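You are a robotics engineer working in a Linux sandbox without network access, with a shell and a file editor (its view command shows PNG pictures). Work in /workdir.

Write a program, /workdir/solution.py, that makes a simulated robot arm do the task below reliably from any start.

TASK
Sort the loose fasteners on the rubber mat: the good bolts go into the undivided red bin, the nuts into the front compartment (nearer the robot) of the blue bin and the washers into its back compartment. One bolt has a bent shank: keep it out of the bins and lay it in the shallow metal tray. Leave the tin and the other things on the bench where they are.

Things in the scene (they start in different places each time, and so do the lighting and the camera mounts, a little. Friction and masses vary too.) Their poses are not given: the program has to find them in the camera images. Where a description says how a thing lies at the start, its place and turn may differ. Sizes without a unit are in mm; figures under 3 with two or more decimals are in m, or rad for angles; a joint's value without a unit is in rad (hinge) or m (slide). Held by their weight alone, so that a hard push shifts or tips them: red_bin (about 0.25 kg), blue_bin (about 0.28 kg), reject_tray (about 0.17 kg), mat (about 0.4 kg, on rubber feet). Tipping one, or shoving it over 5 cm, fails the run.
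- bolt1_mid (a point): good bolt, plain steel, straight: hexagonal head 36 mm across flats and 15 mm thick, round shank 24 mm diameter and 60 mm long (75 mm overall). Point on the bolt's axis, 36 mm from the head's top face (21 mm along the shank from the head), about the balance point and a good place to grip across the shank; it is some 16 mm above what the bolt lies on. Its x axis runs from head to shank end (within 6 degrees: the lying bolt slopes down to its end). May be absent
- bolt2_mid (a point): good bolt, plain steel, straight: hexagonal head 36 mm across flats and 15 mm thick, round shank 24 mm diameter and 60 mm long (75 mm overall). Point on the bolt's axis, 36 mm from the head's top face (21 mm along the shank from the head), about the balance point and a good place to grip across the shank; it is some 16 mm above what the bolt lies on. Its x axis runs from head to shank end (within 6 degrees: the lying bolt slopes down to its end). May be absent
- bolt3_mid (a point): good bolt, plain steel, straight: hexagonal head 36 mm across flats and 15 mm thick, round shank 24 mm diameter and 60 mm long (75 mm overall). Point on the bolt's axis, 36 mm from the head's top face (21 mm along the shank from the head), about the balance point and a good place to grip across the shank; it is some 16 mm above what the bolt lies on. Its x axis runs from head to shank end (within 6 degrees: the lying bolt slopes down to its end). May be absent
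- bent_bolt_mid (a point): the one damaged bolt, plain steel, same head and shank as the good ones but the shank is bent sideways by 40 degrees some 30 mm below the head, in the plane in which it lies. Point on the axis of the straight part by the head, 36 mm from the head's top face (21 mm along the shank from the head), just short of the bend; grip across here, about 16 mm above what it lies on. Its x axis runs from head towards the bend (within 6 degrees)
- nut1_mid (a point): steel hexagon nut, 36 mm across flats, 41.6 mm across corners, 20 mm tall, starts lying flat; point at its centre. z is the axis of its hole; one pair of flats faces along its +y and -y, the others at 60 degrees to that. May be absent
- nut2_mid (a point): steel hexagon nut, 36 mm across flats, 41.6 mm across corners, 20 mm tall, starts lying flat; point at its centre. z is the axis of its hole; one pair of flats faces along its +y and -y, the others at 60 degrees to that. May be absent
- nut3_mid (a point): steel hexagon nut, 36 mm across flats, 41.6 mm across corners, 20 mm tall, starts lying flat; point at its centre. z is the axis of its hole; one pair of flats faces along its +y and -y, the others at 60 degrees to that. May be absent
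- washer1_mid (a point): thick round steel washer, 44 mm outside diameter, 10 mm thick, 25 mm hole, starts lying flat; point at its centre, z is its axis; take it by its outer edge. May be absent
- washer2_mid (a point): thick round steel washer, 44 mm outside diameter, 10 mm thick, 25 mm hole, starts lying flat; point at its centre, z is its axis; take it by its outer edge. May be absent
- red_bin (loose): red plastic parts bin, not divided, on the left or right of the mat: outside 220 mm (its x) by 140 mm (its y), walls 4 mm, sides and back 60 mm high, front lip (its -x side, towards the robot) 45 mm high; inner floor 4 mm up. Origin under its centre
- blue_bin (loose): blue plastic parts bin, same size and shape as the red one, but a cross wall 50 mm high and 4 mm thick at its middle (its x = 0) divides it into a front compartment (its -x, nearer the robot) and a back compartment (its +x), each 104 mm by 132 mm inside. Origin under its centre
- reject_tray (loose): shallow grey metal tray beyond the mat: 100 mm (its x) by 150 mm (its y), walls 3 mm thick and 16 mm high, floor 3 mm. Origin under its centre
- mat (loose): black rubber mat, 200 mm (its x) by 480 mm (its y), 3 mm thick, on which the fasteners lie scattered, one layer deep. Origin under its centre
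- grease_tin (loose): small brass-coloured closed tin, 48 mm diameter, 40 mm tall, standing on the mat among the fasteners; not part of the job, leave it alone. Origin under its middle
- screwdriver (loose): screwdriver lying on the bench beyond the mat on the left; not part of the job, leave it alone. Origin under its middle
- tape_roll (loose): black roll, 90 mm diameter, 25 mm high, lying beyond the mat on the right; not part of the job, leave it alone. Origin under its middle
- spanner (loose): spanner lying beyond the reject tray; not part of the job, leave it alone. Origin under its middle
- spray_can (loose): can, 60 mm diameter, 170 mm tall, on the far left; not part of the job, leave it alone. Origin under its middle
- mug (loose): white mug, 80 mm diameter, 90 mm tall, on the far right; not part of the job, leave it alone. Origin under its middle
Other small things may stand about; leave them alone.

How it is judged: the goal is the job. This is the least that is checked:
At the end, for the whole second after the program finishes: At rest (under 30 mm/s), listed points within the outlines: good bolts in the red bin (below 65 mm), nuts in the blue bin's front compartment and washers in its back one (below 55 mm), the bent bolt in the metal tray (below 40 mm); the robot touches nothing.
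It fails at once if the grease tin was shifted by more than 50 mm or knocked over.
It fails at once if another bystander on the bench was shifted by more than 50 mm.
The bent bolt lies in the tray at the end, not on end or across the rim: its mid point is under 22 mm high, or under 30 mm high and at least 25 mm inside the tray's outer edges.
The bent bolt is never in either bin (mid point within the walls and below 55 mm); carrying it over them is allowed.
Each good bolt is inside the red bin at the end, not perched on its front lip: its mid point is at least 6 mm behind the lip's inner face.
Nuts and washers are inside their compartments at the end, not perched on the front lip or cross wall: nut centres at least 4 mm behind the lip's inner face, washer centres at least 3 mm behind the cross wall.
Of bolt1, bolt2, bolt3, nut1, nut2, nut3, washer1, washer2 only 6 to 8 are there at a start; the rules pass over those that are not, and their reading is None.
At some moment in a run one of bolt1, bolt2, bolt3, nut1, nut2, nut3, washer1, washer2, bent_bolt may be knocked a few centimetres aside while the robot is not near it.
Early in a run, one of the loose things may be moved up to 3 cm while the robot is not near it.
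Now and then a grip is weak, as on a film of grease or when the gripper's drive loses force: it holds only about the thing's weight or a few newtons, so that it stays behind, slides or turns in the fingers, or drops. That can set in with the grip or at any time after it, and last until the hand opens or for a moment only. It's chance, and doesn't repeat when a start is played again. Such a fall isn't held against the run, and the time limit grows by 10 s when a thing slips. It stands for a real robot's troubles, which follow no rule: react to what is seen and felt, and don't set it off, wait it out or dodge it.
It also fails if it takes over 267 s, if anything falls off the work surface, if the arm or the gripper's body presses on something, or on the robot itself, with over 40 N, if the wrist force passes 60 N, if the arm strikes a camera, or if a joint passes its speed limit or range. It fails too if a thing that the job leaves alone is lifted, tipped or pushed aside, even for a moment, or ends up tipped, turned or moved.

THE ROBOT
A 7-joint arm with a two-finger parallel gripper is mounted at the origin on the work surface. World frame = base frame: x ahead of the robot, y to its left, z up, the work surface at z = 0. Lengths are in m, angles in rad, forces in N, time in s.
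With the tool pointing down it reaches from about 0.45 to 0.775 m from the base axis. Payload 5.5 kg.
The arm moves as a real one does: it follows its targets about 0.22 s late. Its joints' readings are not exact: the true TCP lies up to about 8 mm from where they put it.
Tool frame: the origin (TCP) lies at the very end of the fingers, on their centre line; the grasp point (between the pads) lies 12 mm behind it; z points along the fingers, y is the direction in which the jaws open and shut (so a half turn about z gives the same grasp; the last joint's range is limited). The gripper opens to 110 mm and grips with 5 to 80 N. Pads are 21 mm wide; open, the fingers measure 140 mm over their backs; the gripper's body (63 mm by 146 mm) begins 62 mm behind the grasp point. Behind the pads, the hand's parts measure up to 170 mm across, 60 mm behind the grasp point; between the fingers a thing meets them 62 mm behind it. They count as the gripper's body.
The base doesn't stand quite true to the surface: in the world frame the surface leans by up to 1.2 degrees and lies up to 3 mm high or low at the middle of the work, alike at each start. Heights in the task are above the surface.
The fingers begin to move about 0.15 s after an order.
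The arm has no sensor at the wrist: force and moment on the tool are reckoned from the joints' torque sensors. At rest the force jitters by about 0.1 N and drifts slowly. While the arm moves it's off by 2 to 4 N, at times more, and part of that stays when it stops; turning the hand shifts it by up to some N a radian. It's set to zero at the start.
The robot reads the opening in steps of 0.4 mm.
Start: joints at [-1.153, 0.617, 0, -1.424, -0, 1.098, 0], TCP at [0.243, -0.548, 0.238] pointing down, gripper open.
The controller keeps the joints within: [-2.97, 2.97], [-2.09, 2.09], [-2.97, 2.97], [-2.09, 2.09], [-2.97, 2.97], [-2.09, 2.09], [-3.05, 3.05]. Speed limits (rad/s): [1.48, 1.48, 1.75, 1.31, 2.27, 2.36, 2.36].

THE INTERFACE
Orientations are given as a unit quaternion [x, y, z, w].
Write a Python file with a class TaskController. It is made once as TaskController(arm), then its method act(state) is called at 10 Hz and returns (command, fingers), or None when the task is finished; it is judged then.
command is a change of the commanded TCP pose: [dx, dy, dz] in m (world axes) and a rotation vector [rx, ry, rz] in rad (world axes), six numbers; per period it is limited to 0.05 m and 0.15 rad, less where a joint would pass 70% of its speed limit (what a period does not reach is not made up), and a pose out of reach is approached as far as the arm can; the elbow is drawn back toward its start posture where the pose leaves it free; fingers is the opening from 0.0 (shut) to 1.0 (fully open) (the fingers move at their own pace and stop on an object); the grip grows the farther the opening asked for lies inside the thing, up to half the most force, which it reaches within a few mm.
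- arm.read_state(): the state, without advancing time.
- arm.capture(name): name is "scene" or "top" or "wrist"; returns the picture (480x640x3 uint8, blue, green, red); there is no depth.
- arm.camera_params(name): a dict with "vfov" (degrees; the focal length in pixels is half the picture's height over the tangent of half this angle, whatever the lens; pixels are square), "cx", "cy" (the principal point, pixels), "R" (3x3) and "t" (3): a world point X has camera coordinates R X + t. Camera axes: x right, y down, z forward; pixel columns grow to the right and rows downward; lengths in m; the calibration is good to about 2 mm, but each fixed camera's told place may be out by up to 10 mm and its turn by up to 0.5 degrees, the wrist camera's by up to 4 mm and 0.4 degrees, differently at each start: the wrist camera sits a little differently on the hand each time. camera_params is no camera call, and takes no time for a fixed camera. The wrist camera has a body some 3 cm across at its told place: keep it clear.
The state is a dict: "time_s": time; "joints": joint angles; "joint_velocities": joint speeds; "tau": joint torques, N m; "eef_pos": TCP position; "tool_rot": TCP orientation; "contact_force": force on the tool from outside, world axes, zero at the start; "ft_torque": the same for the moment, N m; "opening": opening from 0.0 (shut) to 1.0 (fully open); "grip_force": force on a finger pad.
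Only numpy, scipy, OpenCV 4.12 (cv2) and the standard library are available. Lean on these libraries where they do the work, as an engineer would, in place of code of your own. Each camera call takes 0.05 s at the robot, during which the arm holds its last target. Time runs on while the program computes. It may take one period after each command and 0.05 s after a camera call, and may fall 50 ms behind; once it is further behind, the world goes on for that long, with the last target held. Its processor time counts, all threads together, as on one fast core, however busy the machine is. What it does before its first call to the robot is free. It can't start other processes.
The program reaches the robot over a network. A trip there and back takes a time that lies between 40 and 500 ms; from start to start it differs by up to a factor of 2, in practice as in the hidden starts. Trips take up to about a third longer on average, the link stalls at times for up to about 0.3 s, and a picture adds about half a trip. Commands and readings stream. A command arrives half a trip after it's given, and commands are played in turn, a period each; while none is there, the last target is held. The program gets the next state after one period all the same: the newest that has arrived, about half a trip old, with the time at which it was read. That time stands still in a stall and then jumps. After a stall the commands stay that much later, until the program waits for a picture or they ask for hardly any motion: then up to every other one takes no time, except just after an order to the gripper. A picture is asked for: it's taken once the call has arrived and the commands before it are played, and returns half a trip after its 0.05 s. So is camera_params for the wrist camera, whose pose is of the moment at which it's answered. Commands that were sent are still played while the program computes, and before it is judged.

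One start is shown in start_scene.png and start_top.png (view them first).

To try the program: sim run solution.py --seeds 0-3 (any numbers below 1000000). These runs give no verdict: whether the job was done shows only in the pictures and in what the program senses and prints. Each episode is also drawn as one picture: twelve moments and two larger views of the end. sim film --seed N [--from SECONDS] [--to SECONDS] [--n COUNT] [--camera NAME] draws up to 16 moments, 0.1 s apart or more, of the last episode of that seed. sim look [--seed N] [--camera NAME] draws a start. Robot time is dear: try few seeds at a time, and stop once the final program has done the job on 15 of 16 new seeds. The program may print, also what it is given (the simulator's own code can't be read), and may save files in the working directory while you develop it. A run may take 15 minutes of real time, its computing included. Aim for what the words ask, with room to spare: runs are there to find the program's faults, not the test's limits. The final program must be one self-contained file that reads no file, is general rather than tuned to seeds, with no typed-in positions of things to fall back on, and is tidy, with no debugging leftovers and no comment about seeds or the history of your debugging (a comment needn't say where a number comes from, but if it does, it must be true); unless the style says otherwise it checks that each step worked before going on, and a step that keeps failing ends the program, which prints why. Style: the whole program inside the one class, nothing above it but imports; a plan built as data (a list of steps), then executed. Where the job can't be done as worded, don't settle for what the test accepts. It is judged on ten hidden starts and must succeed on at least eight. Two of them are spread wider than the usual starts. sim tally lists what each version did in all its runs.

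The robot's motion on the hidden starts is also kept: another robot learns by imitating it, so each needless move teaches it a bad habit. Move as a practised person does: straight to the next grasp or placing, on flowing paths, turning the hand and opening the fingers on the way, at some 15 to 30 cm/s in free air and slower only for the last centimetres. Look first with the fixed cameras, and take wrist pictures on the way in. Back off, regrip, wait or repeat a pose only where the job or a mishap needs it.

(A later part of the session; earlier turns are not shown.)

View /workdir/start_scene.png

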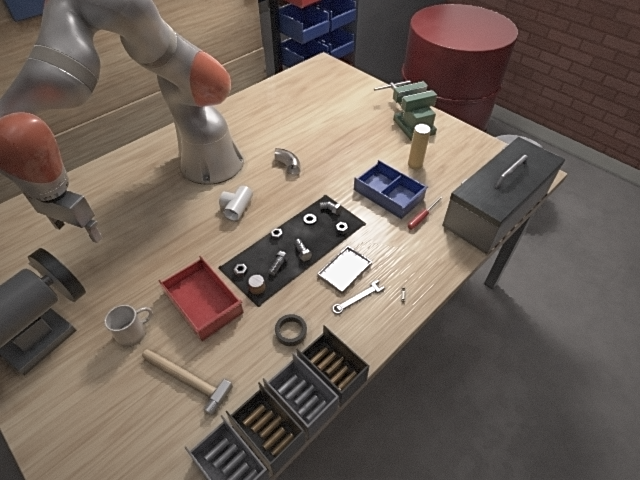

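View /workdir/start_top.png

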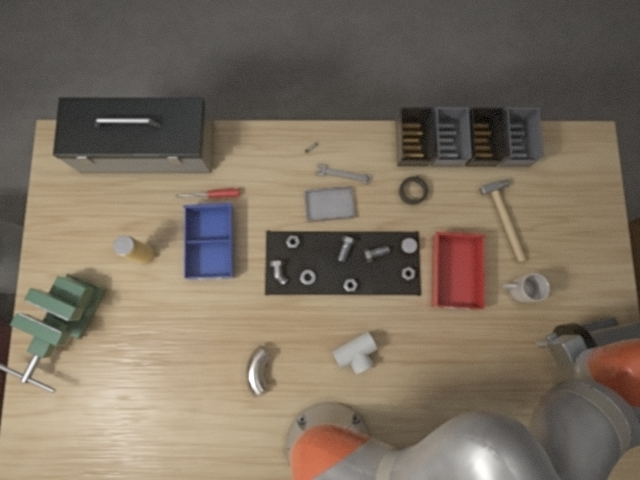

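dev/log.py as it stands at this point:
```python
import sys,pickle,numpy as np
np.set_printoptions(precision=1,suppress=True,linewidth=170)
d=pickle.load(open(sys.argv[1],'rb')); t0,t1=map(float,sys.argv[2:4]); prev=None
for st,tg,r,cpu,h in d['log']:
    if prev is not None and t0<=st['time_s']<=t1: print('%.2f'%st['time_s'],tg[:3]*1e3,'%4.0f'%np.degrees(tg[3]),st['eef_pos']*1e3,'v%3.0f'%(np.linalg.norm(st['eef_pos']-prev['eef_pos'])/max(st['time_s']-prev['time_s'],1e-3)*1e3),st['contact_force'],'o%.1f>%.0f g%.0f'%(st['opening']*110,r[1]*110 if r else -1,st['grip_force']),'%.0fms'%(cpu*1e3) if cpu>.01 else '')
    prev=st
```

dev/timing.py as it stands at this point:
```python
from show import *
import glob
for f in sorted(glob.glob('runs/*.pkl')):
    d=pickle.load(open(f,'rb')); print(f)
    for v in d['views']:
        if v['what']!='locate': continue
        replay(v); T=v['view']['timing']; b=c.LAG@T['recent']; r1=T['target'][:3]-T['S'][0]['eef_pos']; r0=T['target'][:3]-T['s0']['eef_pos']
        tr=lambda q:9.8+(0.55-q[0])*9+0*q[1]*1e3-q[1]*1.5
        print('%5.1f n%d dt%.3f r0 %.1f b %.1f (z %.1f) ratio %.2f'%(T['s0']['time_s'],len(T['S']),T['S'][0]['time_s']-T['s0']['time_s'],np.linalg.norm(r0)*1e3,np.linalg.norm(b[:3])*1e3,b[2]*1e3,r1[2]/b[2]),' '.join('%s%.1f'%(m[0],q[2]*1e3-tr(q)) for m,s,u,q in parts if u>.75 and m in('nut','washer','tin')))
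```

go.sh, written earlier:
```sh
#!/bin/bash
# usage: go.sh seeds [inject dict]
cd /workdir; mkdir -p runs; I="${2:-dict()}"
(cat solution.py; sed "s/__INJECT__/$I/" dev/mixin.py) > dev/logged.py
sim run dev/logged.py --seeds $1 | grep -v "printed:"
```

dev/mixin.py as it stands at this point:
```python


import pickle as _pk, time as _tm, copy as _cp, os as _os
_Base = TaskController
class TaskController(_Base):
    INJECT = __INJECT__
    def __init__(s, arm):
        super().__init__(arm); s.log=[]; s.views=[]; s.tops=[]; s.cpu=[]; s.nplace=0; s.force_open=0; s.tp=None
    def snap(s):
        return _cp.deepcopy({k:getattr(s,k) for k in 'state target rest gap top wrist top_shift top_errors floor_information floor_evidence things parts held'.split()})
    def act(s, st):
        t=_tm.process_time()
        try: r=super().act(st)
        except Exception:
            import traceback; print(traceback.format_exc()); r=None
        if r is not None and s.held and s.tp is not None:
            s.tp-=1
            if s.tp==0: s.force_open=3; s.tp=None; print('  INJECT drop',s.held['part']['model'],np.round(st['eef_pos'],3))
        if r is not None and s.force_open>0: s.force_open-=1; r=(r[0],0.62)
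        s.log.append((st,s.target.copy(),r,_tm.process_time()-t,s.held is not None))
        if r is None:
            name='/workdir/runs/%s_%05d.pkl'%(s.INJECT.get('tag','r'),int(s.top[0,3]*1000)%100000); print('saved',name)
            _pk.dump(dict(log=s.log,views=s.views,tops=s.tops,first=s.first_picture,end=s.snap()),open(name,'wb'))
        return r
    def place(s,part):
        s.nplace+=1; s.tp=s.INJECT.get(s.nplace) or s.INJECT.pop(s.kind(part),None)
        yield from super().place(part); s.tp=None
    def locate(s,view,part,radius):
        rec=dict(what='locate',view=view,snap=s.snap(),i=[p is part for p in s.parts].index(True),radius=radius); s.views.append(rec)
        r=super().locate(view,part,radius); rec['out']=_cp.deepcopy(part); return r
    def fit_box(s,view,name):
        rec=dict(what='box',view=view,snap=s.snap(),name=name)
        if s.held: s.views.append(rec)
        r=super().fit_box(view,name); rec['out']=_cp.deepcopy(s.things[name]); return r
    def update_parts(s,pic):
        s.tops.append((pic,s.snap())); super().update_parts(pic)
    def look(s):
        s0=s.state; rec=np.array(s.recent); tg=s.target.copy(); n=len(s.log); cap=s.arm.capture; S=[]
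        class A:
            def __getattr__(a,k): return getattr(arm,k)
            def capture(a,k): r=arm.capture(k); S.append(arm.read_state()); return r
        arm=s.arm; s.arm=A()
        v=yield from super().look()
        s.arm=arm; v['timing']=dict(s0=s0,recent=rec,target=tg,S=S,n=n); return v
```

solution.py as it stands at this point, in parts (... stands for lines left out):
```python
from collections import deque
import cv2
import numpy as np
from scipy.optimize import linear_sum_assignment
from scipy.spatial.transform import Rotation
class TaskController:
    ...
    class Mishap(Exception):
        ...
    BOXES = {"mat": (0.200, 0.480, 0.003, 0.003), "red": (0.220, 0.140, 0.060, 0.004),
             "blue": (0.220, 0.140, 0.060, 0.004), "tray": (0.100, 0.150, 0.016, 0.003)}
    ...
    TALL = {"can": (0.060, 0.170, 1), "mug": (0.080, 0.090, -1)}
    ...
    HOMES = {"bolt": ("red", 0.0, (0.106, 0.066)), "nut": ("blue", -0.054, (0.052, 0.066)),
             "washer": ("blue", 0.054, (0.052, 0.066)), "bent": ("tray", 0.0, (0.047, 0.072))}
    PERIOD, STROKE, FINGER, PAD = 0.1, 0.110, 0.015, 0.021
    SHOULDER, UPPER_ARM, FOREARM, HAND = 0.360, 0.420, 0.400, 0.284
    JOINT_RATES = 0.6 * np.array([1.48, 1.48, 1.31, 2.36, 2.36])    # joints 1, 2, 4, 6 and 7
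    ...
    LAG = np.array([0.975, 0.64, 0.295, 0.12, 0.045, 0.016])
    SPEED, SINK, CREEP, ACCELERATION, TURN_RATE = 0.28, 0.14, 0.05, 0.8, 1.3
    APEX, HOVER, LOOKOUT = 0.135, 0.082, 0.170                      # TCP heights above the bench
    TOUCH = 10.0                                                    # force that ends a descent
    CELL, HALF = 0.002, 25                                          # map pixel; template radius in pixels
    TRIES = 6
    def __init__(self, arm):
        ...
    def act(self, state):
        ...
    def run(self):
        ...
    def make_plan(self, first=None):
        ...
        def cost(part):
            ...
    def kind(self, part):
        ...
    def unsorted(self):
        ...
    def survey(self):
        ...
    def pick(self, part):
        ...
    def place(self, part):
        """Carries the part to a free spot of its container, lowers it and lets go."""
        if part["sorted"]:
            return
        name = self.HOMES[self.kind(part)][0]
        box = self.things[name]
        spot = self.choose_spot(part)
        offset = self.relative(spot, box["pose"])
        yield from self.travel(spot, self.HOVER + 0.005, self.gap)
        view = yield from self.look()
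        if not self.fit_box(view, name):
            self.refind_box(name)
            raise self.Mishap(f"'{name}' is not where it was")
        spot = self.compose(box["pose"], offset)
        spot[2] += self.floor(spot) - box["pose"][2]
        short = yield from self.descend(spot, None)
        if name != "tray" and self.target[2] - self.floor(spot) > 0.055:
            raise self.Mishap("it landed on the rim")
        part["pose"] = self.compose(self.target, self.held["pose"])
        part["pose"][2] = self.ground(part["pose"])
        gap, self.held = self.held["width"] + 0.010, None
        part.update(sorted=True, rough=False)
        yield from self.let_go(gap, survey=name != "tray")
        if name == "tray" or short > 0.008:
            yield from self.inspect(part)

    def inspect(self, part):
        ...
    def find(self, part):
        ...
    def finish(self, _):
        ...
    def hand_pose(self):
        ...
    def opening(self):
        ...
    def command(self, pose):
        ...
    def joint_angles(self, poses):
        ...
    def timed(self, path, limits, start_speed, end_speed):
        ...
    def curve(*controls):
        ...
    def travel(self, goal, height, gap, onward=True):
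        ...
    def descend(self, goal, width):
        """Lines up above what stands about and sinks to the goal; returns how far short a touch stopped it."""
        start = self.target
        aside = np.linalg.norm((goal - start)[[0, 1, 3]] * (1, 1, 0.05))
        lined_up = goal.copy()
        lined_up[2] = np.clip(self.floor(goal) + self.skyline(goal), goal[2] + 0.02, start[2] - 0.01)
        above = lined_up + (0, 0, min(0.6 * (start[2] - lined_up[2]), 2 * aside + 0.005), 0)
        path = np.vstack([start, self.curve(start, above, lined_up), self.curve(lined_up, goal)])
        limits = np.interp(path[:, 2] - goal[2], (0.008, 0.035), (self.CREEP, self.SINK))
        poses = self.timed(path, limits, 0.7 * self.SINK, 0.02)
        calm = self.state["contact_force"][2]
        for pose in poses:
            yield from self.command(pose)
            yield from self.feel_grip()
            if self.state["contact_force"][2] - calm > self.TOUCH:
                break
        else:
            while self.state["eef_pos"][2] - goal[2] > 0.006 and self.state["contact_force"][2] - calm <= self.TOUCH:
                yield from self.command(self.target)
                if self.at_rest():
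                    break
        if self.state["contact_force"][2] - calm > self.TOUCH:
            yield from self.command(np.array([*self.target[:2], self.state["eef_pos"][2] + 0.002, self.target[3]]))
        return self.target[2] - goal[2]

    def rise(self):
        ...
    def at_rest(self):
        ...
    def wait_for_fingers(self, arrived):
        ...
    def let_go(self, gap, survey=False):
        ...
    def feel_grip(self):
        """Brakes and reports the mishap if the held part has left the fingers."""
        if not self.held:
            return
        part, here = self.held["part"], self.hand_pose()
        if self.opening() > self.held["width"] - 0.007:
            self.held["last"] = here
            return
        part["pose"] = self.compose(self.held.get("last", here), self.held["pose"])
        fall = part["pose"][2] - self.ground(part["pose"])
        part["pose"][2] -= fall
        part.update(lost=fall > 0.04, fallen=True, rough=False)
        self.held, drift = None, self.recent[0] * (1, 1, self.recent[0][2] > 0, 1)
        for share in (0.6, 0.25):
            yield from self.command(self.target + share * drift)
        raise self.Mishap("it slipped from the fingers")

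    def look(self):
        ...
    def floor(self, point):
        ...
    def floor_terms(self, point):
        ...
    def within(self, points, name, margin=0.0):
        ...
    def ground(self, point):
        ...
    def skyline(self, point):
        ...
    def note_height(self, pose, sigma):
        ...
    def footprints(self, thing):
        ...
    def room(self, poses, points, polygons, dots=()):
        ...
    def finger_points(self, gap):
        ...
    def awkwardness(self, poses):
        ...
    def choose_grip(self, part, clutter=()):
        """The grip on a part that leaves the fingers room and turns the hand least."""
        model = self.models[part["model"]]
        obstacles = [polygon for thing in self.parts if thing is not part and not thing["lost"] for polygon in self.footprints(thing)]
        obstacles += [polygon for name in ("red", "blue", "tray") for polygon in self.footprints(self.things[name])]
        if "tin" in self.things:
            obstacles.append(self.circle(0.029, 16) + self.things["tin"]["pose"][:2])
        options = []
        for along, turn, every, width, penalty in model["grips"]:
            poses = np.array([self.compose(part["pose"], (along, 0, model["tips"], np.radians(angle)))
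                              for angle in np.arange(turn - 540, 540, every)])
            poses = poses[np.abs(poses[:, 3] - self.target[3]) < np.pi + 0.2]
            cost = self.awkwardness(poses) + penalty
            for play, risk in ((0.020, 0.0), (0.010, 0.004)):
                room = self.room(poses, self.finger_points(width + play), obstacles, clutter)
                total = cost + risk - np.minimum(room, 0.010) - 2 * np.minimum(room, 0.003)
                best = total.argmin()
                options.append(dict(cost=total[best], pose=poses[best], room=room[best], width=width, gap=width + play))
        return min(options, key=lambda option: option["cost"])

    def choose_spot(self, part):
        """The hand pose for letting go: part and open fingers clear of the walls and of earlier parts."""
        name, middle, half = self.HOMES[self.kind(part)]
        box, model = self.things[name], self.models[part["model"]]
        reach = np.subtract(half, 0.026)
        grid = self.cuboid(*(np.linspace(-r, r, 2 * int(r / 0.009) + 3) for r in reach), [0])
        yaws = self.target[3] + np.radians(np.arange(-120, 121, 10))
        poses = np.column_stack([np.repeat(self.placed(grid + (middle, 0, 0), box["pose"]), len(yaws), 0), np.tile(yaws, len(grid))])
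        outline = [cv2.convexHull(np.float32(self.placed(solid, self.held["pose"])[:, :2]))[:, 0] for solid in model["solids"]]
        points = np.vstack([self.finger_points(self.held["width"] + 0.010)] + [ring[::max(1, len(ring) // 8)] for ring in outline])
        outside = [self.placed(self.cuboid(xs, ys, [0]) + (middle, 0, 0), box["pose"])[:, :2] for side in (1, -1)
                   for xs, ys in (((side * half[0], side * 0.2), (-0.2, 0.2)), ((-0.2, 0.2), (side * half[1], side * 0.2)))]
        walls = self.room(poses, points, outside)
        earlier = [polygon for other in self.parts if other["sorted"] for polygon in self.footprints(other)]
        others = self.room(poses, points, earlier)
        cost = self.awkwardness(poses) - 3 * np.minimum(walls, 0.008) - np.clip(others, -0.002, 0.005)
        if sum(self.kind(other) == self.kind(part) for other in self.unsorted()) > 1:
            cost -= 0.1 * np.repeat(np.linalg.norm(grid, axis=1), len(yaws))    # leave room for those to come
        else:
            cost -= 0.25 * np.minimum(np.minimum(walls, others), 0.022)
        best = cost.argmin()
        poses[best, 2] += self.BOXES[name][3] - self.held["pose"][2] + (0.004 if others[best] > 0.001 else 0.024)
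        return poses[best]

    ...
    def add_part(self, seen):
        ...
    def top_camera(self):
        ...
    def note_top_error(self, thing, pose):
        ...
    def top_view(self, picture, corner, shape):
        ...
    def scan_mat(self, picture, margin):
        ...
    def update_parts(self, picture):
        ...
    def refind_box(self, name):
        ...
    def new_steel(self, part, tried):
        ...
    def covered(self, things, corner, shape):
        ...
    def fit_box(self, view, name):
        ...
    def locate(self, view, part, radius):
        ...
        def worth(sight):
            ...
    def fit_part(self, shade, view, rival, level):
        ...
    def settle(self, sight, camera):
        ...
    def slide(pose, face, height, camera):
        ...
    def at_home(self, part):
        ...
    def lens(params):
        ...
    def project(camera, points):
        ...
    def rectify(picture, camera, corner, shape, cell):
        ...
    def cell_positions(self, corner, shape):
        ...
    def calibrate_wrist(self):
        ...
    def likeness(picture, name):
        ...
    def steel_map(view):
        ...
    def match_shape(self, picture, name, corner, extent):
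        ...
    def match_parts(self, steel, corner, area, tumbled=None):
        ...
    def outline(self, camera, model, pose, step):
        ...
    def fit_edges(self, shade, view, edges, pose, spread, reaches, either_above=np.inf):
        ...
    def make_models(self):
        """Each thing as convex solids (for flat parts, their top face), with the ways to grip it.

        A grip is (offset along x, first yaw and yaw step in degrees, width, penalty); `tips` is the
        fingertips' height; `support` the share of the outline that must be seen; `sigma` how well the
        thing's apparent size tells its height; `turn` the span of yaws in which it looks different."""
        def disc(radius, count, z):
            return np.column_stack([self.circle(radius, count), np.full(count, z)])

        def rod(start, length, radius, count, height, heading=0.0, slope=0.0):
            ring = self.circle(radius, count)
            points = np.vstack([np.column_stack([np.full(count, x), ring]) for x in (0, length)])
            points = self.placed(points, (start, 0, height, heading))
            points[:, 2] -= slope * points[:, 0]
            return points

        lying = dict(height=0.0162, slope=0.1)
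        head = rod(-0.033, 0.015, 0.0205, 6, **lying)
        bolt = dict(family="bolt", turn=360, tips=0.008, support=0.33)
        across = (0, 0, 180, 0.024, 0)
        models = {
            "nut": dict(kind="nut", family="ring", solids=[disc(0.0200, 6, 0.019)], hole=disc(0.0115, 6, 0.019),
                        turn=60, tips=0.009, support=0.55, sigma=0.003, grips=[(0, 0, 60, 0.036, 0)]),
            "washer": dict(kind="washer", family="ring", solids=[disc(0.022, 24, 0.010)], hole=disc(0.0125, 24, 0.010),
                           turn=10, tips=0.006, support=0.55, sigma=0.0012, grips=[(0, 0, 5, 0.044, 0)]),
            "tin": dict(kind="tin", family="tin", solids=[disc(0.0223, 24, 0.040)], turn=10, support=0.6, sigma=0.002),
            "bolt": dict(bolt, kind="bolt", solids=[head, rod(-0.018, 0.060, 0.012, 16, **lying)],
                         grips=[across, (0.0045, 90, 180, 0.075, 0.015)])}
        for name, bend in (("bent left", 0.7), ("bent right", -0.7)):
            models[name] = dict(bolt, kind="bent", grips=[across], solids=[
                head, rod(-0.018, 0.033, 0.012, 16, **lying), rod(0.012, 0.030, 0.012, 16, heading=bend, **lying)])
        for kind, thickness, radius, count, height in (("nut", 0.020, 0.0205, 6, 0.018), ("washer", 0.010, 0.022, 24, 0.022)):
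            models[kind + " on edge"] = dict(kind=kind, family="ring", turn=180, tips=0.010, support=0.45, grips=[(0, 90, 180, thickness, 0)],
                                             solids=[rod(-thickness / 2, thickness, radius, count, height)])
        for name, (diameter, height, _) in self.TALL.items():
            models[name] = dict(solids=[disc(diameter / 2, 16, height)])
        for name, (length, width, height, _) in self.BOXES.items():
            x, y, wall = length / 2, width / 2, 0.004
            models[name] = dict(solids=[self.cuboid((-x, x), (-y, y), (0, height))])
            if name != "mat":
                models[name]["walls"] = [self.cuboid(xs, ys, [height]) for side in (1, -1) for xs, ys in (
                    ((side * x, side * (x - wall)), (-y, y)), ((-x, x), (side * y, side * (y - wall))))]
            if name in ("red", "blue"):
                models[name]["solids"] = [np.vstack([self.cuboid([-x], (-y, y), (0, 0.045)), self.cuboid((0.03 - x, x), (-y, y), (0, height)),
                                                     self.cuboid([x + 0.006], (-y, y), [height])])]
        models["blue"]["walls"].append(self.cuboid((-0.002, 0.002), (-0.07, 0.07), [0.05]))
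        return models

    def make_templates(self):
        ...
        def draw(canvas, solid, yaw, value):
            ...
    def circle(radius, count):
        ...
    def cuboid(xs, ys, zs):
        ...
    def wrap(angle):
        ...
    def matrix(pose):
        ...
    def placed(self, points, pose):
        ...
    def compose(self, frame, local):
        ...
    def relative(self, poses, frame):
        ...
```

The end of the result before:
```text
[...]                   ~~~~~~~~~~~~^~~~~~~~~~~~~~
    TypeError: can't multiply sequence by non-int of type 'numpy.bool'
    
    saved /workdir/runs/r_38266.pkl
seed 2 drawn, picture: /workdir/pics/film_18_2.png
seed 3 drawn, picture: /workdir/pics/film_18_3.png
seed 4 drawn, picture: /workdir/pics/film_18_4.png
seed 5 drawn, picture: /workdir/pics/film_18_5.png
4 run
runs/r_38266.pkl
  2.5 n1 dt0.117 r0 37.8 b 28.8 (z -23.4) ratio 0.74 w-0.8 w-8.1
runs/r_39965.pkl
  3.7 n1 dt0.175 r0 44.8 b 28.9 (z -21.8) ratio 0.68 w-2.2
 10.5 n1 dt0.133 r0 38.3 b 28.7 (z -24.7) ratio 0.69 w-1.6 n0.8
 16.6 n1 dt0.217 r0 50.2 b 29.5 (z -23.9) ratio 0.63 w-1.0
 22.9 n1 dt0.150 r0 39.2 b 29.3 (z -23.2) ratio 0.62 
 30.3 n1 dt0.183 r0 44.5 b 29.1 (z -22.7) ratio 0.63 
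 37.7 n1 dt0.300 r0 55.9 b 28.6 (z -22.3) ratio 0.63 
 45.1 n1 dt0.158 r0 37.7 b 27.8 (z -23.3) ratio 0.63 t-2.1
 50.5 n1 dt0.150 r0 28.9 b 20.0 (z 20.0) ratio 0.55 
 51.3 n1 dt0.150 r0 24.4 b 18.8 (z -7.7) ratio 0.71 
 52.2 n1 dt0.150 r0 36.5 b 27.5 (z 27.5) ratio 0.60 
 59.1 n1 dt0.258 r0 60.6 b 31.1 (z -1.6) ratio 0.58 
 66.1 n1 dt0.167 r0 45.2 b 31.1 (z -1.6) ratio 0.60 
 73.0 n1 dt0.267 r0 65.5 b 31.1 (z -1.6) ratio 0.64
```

```bash
cd /workdir; export OPENBLAS_NUM_THREADS=1; sim film --seed 2 --from 13.8 --to 15.4 --n 8 --camera wrist; sim film --seed 3 --from 29.3 --to 30.9 --n 8 --camera wrist; python3 dev/show.py runs/r_39965.pkl 20 60; python3 dev/log.py runs/r_38266.pkl 3.2 6; python3 dev/log.py runs/r_39965.pkl 47.5 51
```

View /workdir/pics/a.png

```text
picture: /workdir/pics/part_0_2.png
picture: /workdir/pics/part_1_3.png
3.27 [ 462.1 -236.2   18.4]  -65 [ 461.9 -236.4   44. ] v107 [-0.9 -0.7  0.5] o64.0>64 g0 
3.37 [ 462.1 -236.2   14.4]  -65 [ 462.  -236.3   35.1] v 89 [ 0.4 -0.7  0.3] o64.0>64 g0 
3.48 [ 462.1 -236.2   14.4]  -65 [ 462.1 -236.2   27.5] v 71 [ 1.6 -1.2 -1.9] o64.0>64 g0 
3.57 [ 462.1 -236.2   14.4]  -65 [ 462.1 -236.2   22.4] v 56 [ 0.9 -0.7  0.1] o64.0>64 g0 
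3.67 [ 462.1 -236.2   14.4]  -65 [ 462.  -236.2   17.8] v 42 [ 0.9 -1.2 -0.1] o64.0>0 g0 
3.77 [ 462.1 -236.2   14.4]  -65 [ 462.  -236.2   15.9] v 21 [ 0.1 -2.2  0.3] o64.0>0 g0 
3.88 [ 462.1 -236.2   14.4]  -65 [ 462.  -236.2   14.9] v  9 [ 0.1 -2.5  1.1] o64.0>0 g0 
3.97 [ 462.1 -236.2   14.4]  -65 [ 462.  -236.2   14.6] v  3 [-0.3 -2.4  1.4] o62.5>0 g0 
4.06 [ 462.1 -236.2   14.4]  -65 [ 462.  -236.2   14.5] v  1 [-0.3 -2.3  2.9] o42.9>0 g40 
4.17 [ 462.1 -236.2   21.3]  -65 [ 462.1 -236.2   14.5] v  0 [-0.6 -2.1  4.2] o42.9>0 g40 
4.27 [ 462.1 -236.2   36. ]  -65 [ 462.1 -236.2   14.5] v  0 [-0.1 -2.6  1.9] o43.2>0 g13 
4.38 [ 462.1 -236.2   57.8]  -65 [ 462.  -236.2   14.5] v  0 [-0.  -2.8  1.2] o43.6>0 g6 
4.47 [ 463.1 -239.6   82.9]  -66 [ 462.  -236.2   15.8] v 15 [ 0.2 -0.9  0.1] o43.6>0 g6 
4.57 [ 466.9 -251.8  107.3]  -66 [ 461.9 -236.1   21.6] v 58 [ 0.4 -2.3 -1.4] o42.2>0 g5 
4.67 [ 469.2 -259.1  121.9]  -67 [ 462.  -236.2   33.6] v121 [ 2.4 -0.9 -1.8] o5.3>0 g0 
4.78 [ 470.1 -262.1  128. ]  -67 [ 462.6 -237.2   53.4] v183 [ 1.4 -0.5 -1.6] o0.7>0 g0 
4.88 [ 470.1 -262.1  128. ]  -67 [ 464.2 -241.5   75.4] v225 [-0.4 -0.1 -0.7] o0.4>-1 g0 22ms
47.53 [575.7  55.8 135.3]  -40 [522.4 -27.9 114.6] v232 [ 2.3 -0.7 -2.5] o23.5>0 g37 
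47.62 [590.5  78.5 135.1]  -43 [531.8 -13.2 122.1] v207 [ 3.4 -2.5 -3.9] o23.5>0 g37 
47.73 [605.  100.7 133.5]  -46 [545.6   7.5 128.3] v237 [ 1.8 -1.1 -2.5] o23.5>0 g37 
47.83 [617.7 120.3 130.6]  -48 [559.6  28.8 131.9] v257 [ 4.1 -0.  -4.3] o23.5>0 g37 
47.93 [628.6 137.1 126.4]  -50 [574.1  51.  133.8] v266 [ 3.  -0.3 -3.4] o23.5>0 g37 
48.02 [637.9 151.3 120.8]  -51 [587.5  71.5 134.1] v267 [ 2.3 -0.7 -4.5] o23.5>0 g37 
48.12 [645.3 162.8 113.3]  -52 [601.5  93.2 133. ] v258 [ 1.2 -1.5 -4.2] o23.5>0 g37 
48.23 [650.7 171.1 103.6]  -53 [615.2 114.6 130.3] v236 [ 2.4  0.5 -3.9] o23.5>0 g37 
48.33 [653.7 175.7  91.3]  -54 [626.2 132.  126.3] v209 [ 3.5  0.9 -3.7] o23.5>0 g37 
48.43 [654.2 179.1  79.6]  -54 [635.5 146.7 120.8] v183 [ 4.   0.8 -2.1] o23.5>0 g37 
48.73 [654.6 181.4  66.6]  -54 [651.2 172.   97. ] v130 [ 3.   1.9 -6.1] o23.5>0 g37 
48.83 [654.7 181.9  53.4]  -54 [652.7 174.6  92.2] v 57 [ 2.3  0.1 -1.7] o23.5>0 g37 
48.92 [654.7 181.9  42.2]  -54 [653.7 177.1  84.5] v 81 [ 3.3  0.9 -2.4] o23.5>0 g37 
49.02 [654.7 181.9  34.1]  -54 [654.2 179.5  73.8] v110 [ 2.3 -0.1 -3.6] o23.5>0 g37 
49.12 [654.7 181.9  28.2]  -54 [654.5 180.9  61.8] v121 [ 1.8  1.6 -3.3] o23.5>0 g37 
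49.23 [654.7 181.9  23.4]  -54 [654.5 181.4  50.4] v115 [ 2.7  1.1 -3.4] o23.5>0 g37 
49.33 [654.7 181.9  19.3]  -54 [654.5 181.7  40.8] v 96 [ 2.5  1.1 -4.3] o23.5>0 g37 
49.42 [654.7 181.9  19.3]  -54 [654.5 181.8  33.8] v 76 [ 2.6 -0.4 -1.2] o23.5>0 g37 
49.52 [654.7 181.9  19.3]  -54 [654.5 181.8  27.4] v 60 [ 4.1  0.5 -3.8] o23.5>0 g37 
49.62 [654.7 181.9  19.3]  -54 [654.5 181.8  22.8] v 45 [ 3.8  1.1 -3.7] o23.5>34 g37 
49.73 [654.7 181.9  19.3]  -54 [654.5 181.8  20.6] v 23 [ 2.5  0.5 -2.6] o23.5>34 g37 
49.83 [654.7 181.9  19.3]  -54 [654.5 181.8  19.6] v  9 [ 2.5  0.1 -2.4] o23.5>34 g37 
49.92 [654.7 181.9  24.7]  -54 [654.6 181.9  19.5] v  3 [2.4 0.3 2. ] o31.3>34 g0 
50.02 [654.7 181.9  35.9]  -54 [654.7 181.9  19.4] v  1 [2.4 0.1 1.9] o33.4>34 g0 
50.12 [654.7 181.9  52.8]  -54 [654.6 181.9  19.6] v  3 [ 2.5 -0.   1.1] o33.4>34 g0 
50.23 [654.7 181.9  69.7]  -54 [654.6 181.9  22.8] v 29 [ 1.4 -0.2 -0.8] o33.4>34 g0 
50.33 [654.7 181.9  80.9]  -54 [654.6 181.9  30.4] v 75 [ 1.   1.  -3.1] o33.4>34 g0 
50.42 [654.7 181.9  86.3]  -54 [654.7 181.9  42.7] v124 [ 2.   0.7 -3.4] o33.4>34 g0 
50.52 [653.6 179.6  91.1]  -56 [654.9 182.   57.4] v146 [ 1.8 -0.4 -0.6] o33.4>44 g0 77ms
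50.83 [649.5 170.7  94.8]  -62 [654.8 181.9  83.7] v 85 [ 3.1 -0.9 -1.3] o33.4>44 g0 
50.92 [645.6 162.1  95.7]  -68 [654.6 181.7  85.6] v 21 [ 3.2  0.4 -2.6] o33.4>44 g0
```

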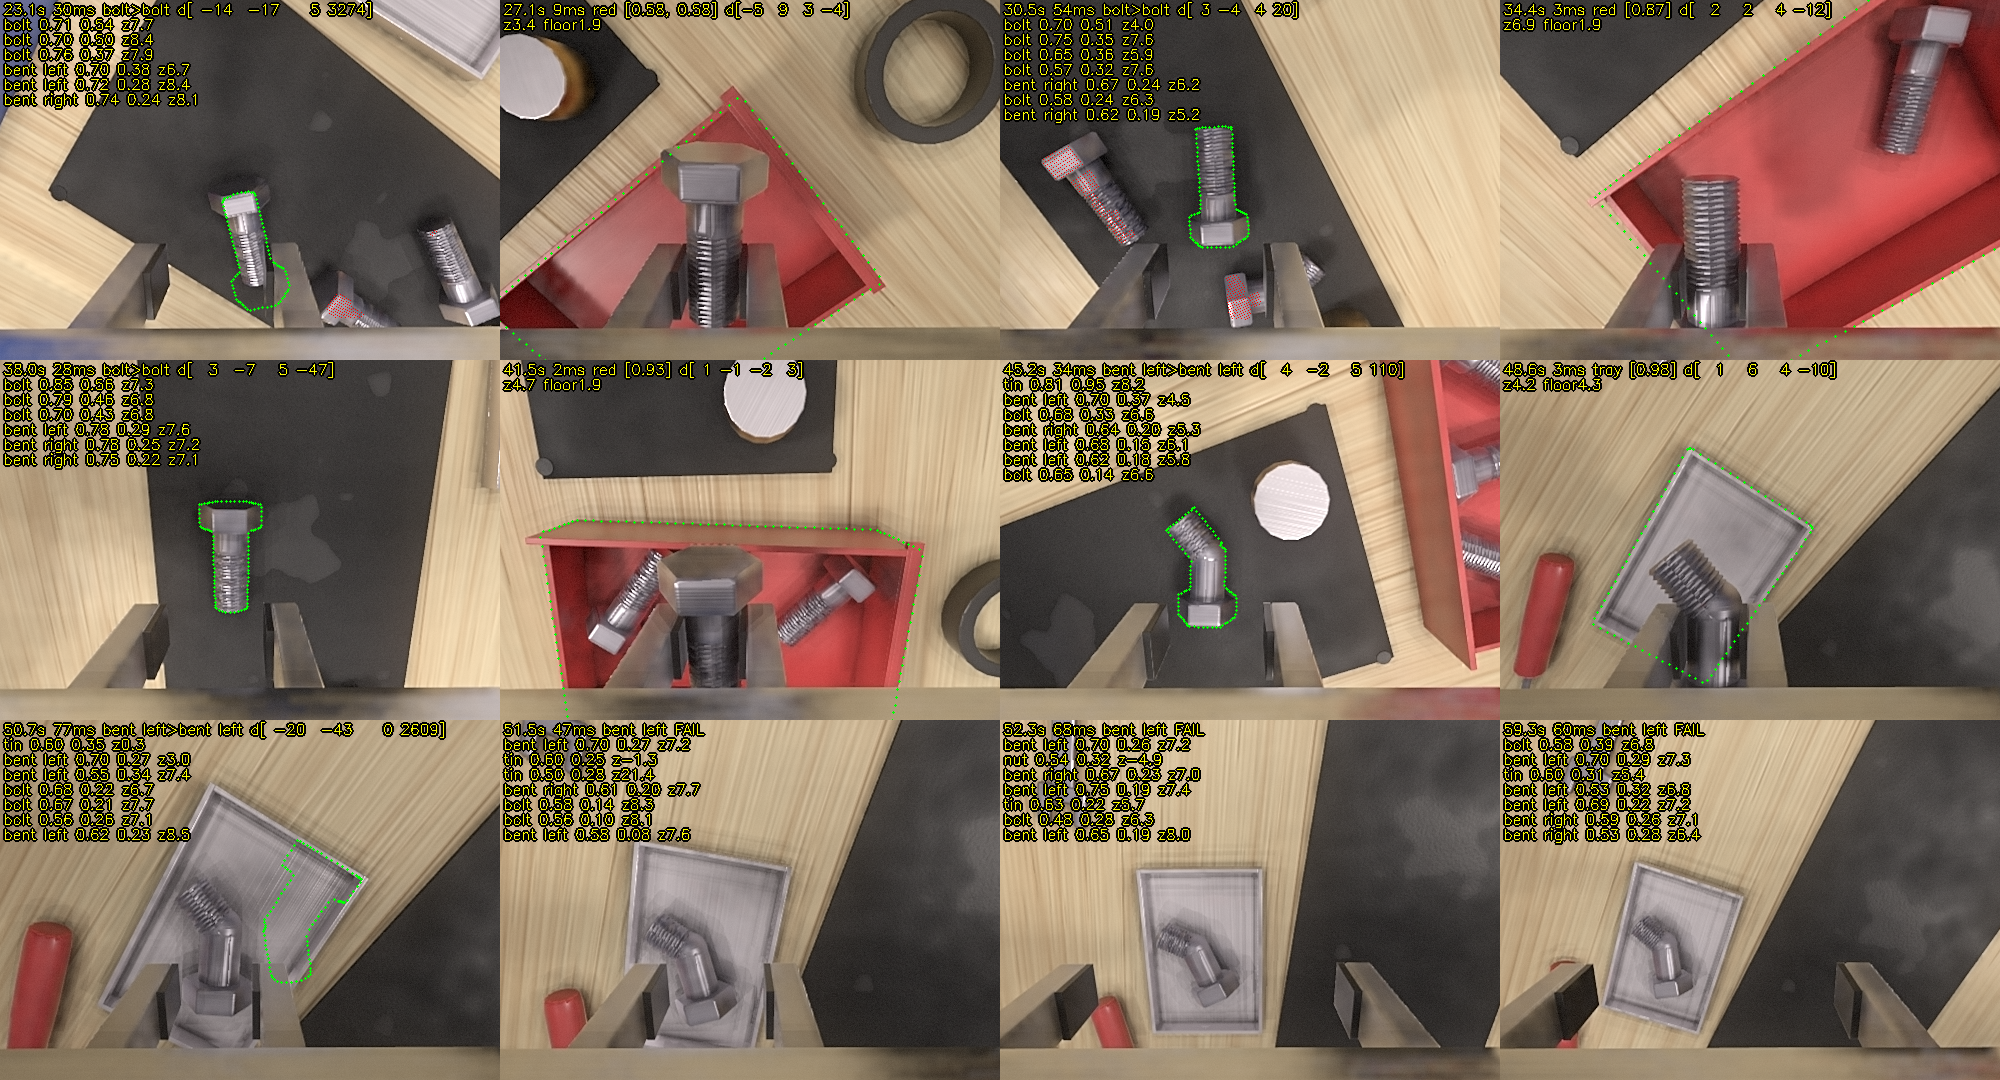

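View /workdir/pics/part_0_2.png

View /workdir/pics/part_1_3.png

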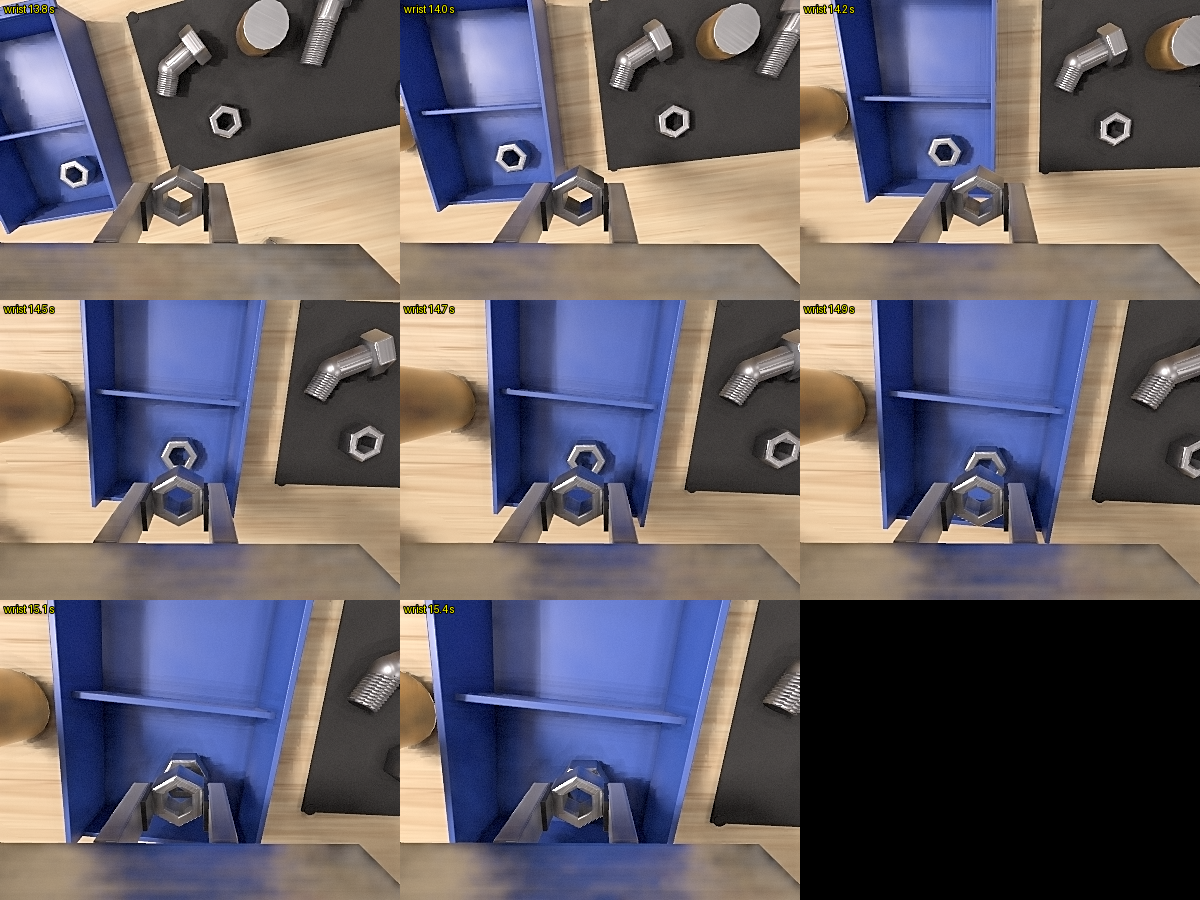

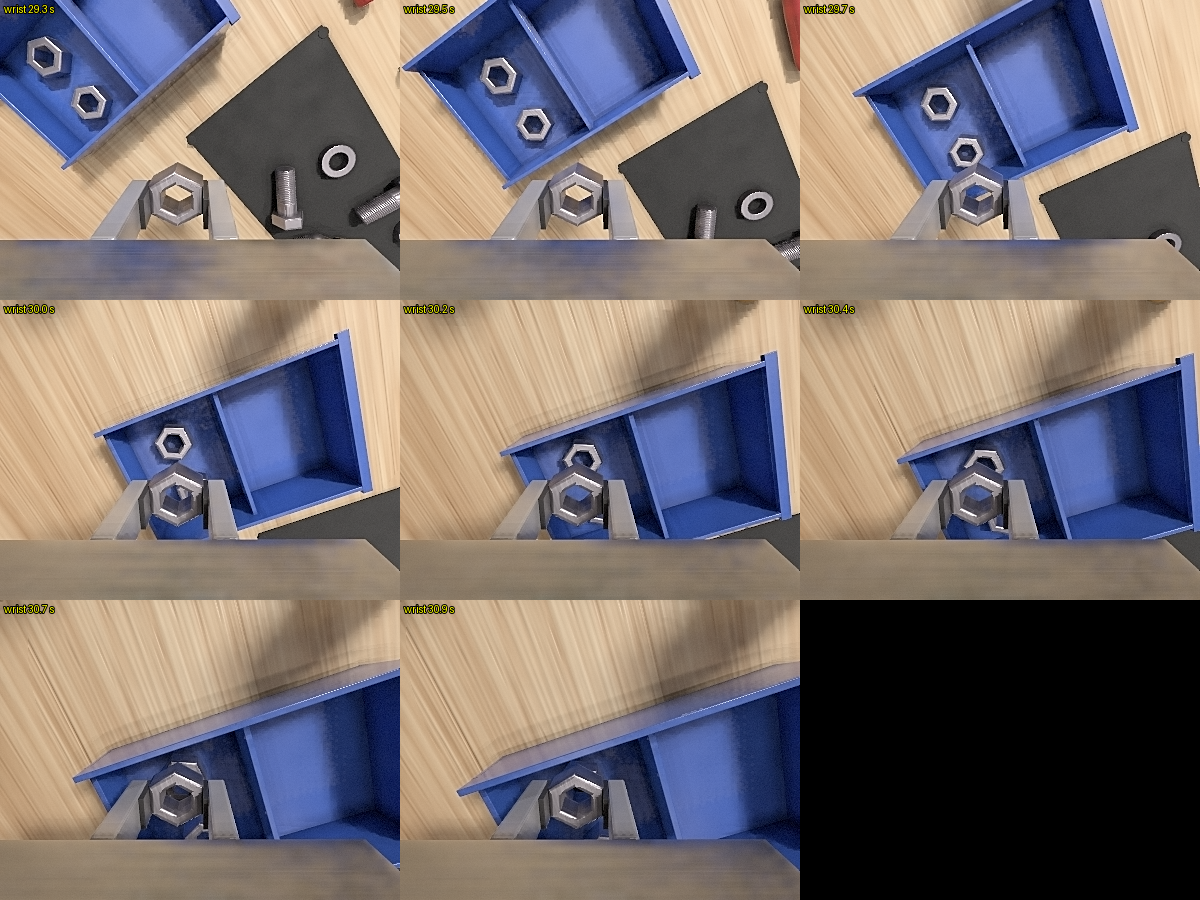

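```bash
cd /workdir; python3 - <<'E'
s=open('solution.py').read()
def rep(a,b):
    global s
    assert s.count(a)==1,(s.count(a),a); s=s.replace(a,b)
rep("part.update(lost=fall > 0.04,","part.update(lost=bool(fall > 0.04),")
rep("""        points = np.vstack([self.finger_points(self.held["width"] + 0.010)] + [ring[::max(1, len(ring) // 8)] for ring in outline])
""","""        outline = [ring[::max(1, len(ring) // 8)] for ring in outline]
        points = np.vstack([self.finger_points(self.held["width"] + 0.010)] + [
            np.vstack([ring, (ring + np.roll(ring, 1, 0)) / 2, ring.mean(0)]) for ring in outline])
""")
rep("(0.004 if others[best] > 0.001 else 0.024)","(0.004 if others[best] > 0.002 else 0.005 + model[\"height\"])")
rep("turn=360, tips=0.008","turn=360, height=0.040, tips=0.008"); rep("turn=60, tips","turn=60, height=0.020, tips"); rep("turn=10, tips","turn=10, height=0.010, tips"); rep("turn=180, tips","turn=180, height=0.020, tips")
rep("""        for pose in poses:
            yield from self.command(pose)
""","""        for pose in poses:
            if self.held and pose[2] - goal[2] < 0.04:
                self.gap = self.held["width"] - 0.0012
            yield from self.command(pose)
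""")
rep("((0.020, 0.0), (0.010, 0.004))","((max(0.020, 0.052 - width), 0.0), (0.018, 0.002), (0.010, 0.005))")
rep("if name == \"tray\" or short > 0.008:","if 0:")
open('solution.py','w').write(s)
s=open('dev/mixin.py').read()
s=s.replace("""        if r is None:
""","""        if r is None or st['contact_force'][2]>22 or (len(s.log)>getattr(s,'saved',0)+30 and st['grip_force']<1 and r[0][2]==0):
            s.saved=len(s.log)
""").replace("; print('saved',name)","\n            if r is None or len(s.log)<60: print('saved',name)")
s=s.replace("        yield from super().place(part); s.tp=None\n","""        yield from super().place(part); s.tp=None
        if s.INJECT.get('peek') and s.kind(part) in ('bent','bolt'):
            yield from s.rise(); v=yield from s.look(); sn=s.snap(); i=[p is part for p in s.parts].index(True); sn['parts'][i]['sorted']=False
            s.views.append(dict(what='locate',view=v,snap=sn,i=i,radius=.06))
""")
open('dev/mixin.py','w').write(s)
E
mkdir -p old; mv runs/* old/; dev/go.sh 2-7 "dict(peek=1)" | grep -v drawn;  OPENBLAS_NUM_THREADS=1 python3 dev/timing.py | grep -E "[wtn]-?[0-9]+\.[0-9]( |$)|runs" | grep -vE "ratio [0-9.]+ $"
```

```text
seed 2: ran (60.36 s, 0.37 s of it while the program computed)
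  peaks (forces smoothed over 0.04 s; joint_speed as a share of its limit): {'wrist_N': 32.09, 'joint_speed': 0.57}
    saved /workdir/runs/r_43063.pkl
    13.1 s, place nut: it slipped from the fingers.
    Done: 7 parts sorted.
    saved /workdir/runs/r_43063.pkl
seed 3: ran (77.51 s, 0.47 s of it while the program computed)
  peaks (forces smoothed over 0.04 s; joint_speed as a share of its limit): {'wrist_N': 18.34, 'joint_speed': 0.58}
    saved /workdir/runs/r_38434.pkl
    20.2 s, place bolt: it slipped from the fingers.
    23.1 s, place bolt: it slipped from the fingers.
    Done: 9 parts sorted.
    saved /workdir/runs/r_38434.pkl
seed 4: ran (53.99 s, 0.27 s of it while the program computed)
  peaks (forces smoothed over 0.04 s; joint_speed as a share of its limit): {'wrist_N': 7.33, 'joint_speed': 0.53}
    saved /workdir/runs/r_39965.pkl
    Done: 7 parts sorted.
    saved /workdir/runs/r_39965.pkl
seed 5: stopped at 24.69 s: the force at the wrist passed 60 N (24.69 s, 0.3 s of it while the program computed)
  peaks (forces smoothed over 0.04 s; joint_speed as a share of its limit): {'wrist_N': 60.65, 'joint_speed': 0.59}
    saved /workdir/runs/r_38266.pkl
    16.7 s, pick bolt: the wrist camera does not show it.
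    18.4 s, pick bolt: the wrist camera does not show it.
seed 6: ran (56.0 s, 0.23 s of it while the program computed)
  peaks (forces smoothed over 0.04 s; joint_speed as a share of its limit): {'wrist_N': 9.35, 'joint_speed': 0.57}
    saved /workdir/runs/r_25531.pkl
    Done: 7 parts sorted.
    saved /workdir/runs/r_25531.pkl
seed 7: stopped at 38.88 s: the force at the wrist passed 60 N (38.88 s, 0.24 s of it while the program computed)
  peaks (forces smoothed over 0.04 s; joint_speed as a share of its limit): {'wrist_N': 62.23, 'joint_speed': 0.41}
    saved /workdir/runs/r_10274.pkl
6 run
runs/r_10274.pkl
  3.0 n1 dt0.258 r0 57.0 b 28.7 (z -22.6) ratio 0.63 n-1.1
 10.9 n1 dt0.158 r0 40.2 b 27.9 (z -22.2) ratio 0.67 w-1.5 w-2.8
 17.7 n1 dt0.175 r0 42.2 b 29.3 (z -23.0) ratio 0.59 w-4.3
 33.6 n1 dt0.167 r0 41.9 b 28.3 (z -22.4) ratio 0.66 n-2.0
runs/r_25531.pkl
  2.8 n1 dt0.350 r0 73.7 b 29.0 (z -23.0) ratio 0.59 n-1.4
 18.0 n1 dt0.300 r0 63.4 b 28.0 (z -22.4) ratio 0.66 n-0.3 t-0.7
 34.1 n1 dt0.167 r0 40.3 b 28.3 (z -22.1) ratio 0.64 n-2.6 t-0.5
runs/r_38266.pkl
  2.5 n1 dt0.117 r0 36.5 b 28.8 (z -23.4) ratio 0.70 w-0.9 w-8.2
  9.3 n2 dt0.250 r0 41.0 b 28.6 (z -22.4) ratio 0.31 w-1.9
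 19.1 n1 dt0.125 r0 34.3 b 27.5 (z 27.5) ratio 0.64 n-10.0
runs/r_38434.pkl
  3.2 n1 dt0.158 r0 41.8 b 28.8 (z -22.5) ratio 0.67 n-3.3
 10.7 n1 dt0.167 r0 40.6 b 28.3 (z -23.6) ratio 0.62 n-3.0
 32.1 n1 dt0.192 r0 45.4 b 28.0 (z -22.1) ratio 0.67 w-2.6 n-2.7
 39.5 n1 dt0.158 r0 40.7 b 28.4 (z -22.5) ratio 0.67 w-4.1
 47.7 n1 dt0.167 r0 40.5 b 28.1 (z -22.1) ratio 0.64 w-2.5
 54.8 n1 dt0.142 r0 40.8 b 29.4 (z -23.2) ratio 0.71 w-3.8
runs/r_39965.pkl
  3.7 n1 dt0.175 r0 44.8 b 28.9 (z -21.8) ratio 0.68 w-2.2
 10.5 n1 dt0.133 r0 38.3 b 28.7 (z -24.7) ratio 0.69 w-1.6 n0.8
 16.6 n1 dt0.217 r0 50.2 b 29.5 (z -23.9) ratio 0.63 w-1.0
 46.7 n1 dt0.158 r0 37.2 b 27.4 (z -22.9) ratio 0.63 t-2.1
runs/r_43063.pkl
  3.0 n1 dt0.150 r0 39.0 b 28.7 (z -22.7) ratio 0.63 n-0.6 w-3.3
 10.9 n1 dt0.208 r0 49.6 b 28.2 (z -22.1) ratio 0.70 n1.1
 13.3 n1 dt0.150 r0 7.1 b 8.8 (z -6.8) ratio 0.88 n0.4
 20.8 n1 dt0.233 r0 52.1 b 28.7 (z -22.1) ratio 0.64 t-1.8
 28.0 n1 dt0.142 r0 36.0 b 27.1 (z -24.2) ratio 0.66 w-2.3
 36.5 n1 dt0.233 r0 52.4 b 28.1 (z -21.6) ratio 0.67 w-2.5
 53.3 n1 dt0.150 r0 39.4 b 29.0 (z -21.5) ratio 0.65 t-1.4
```

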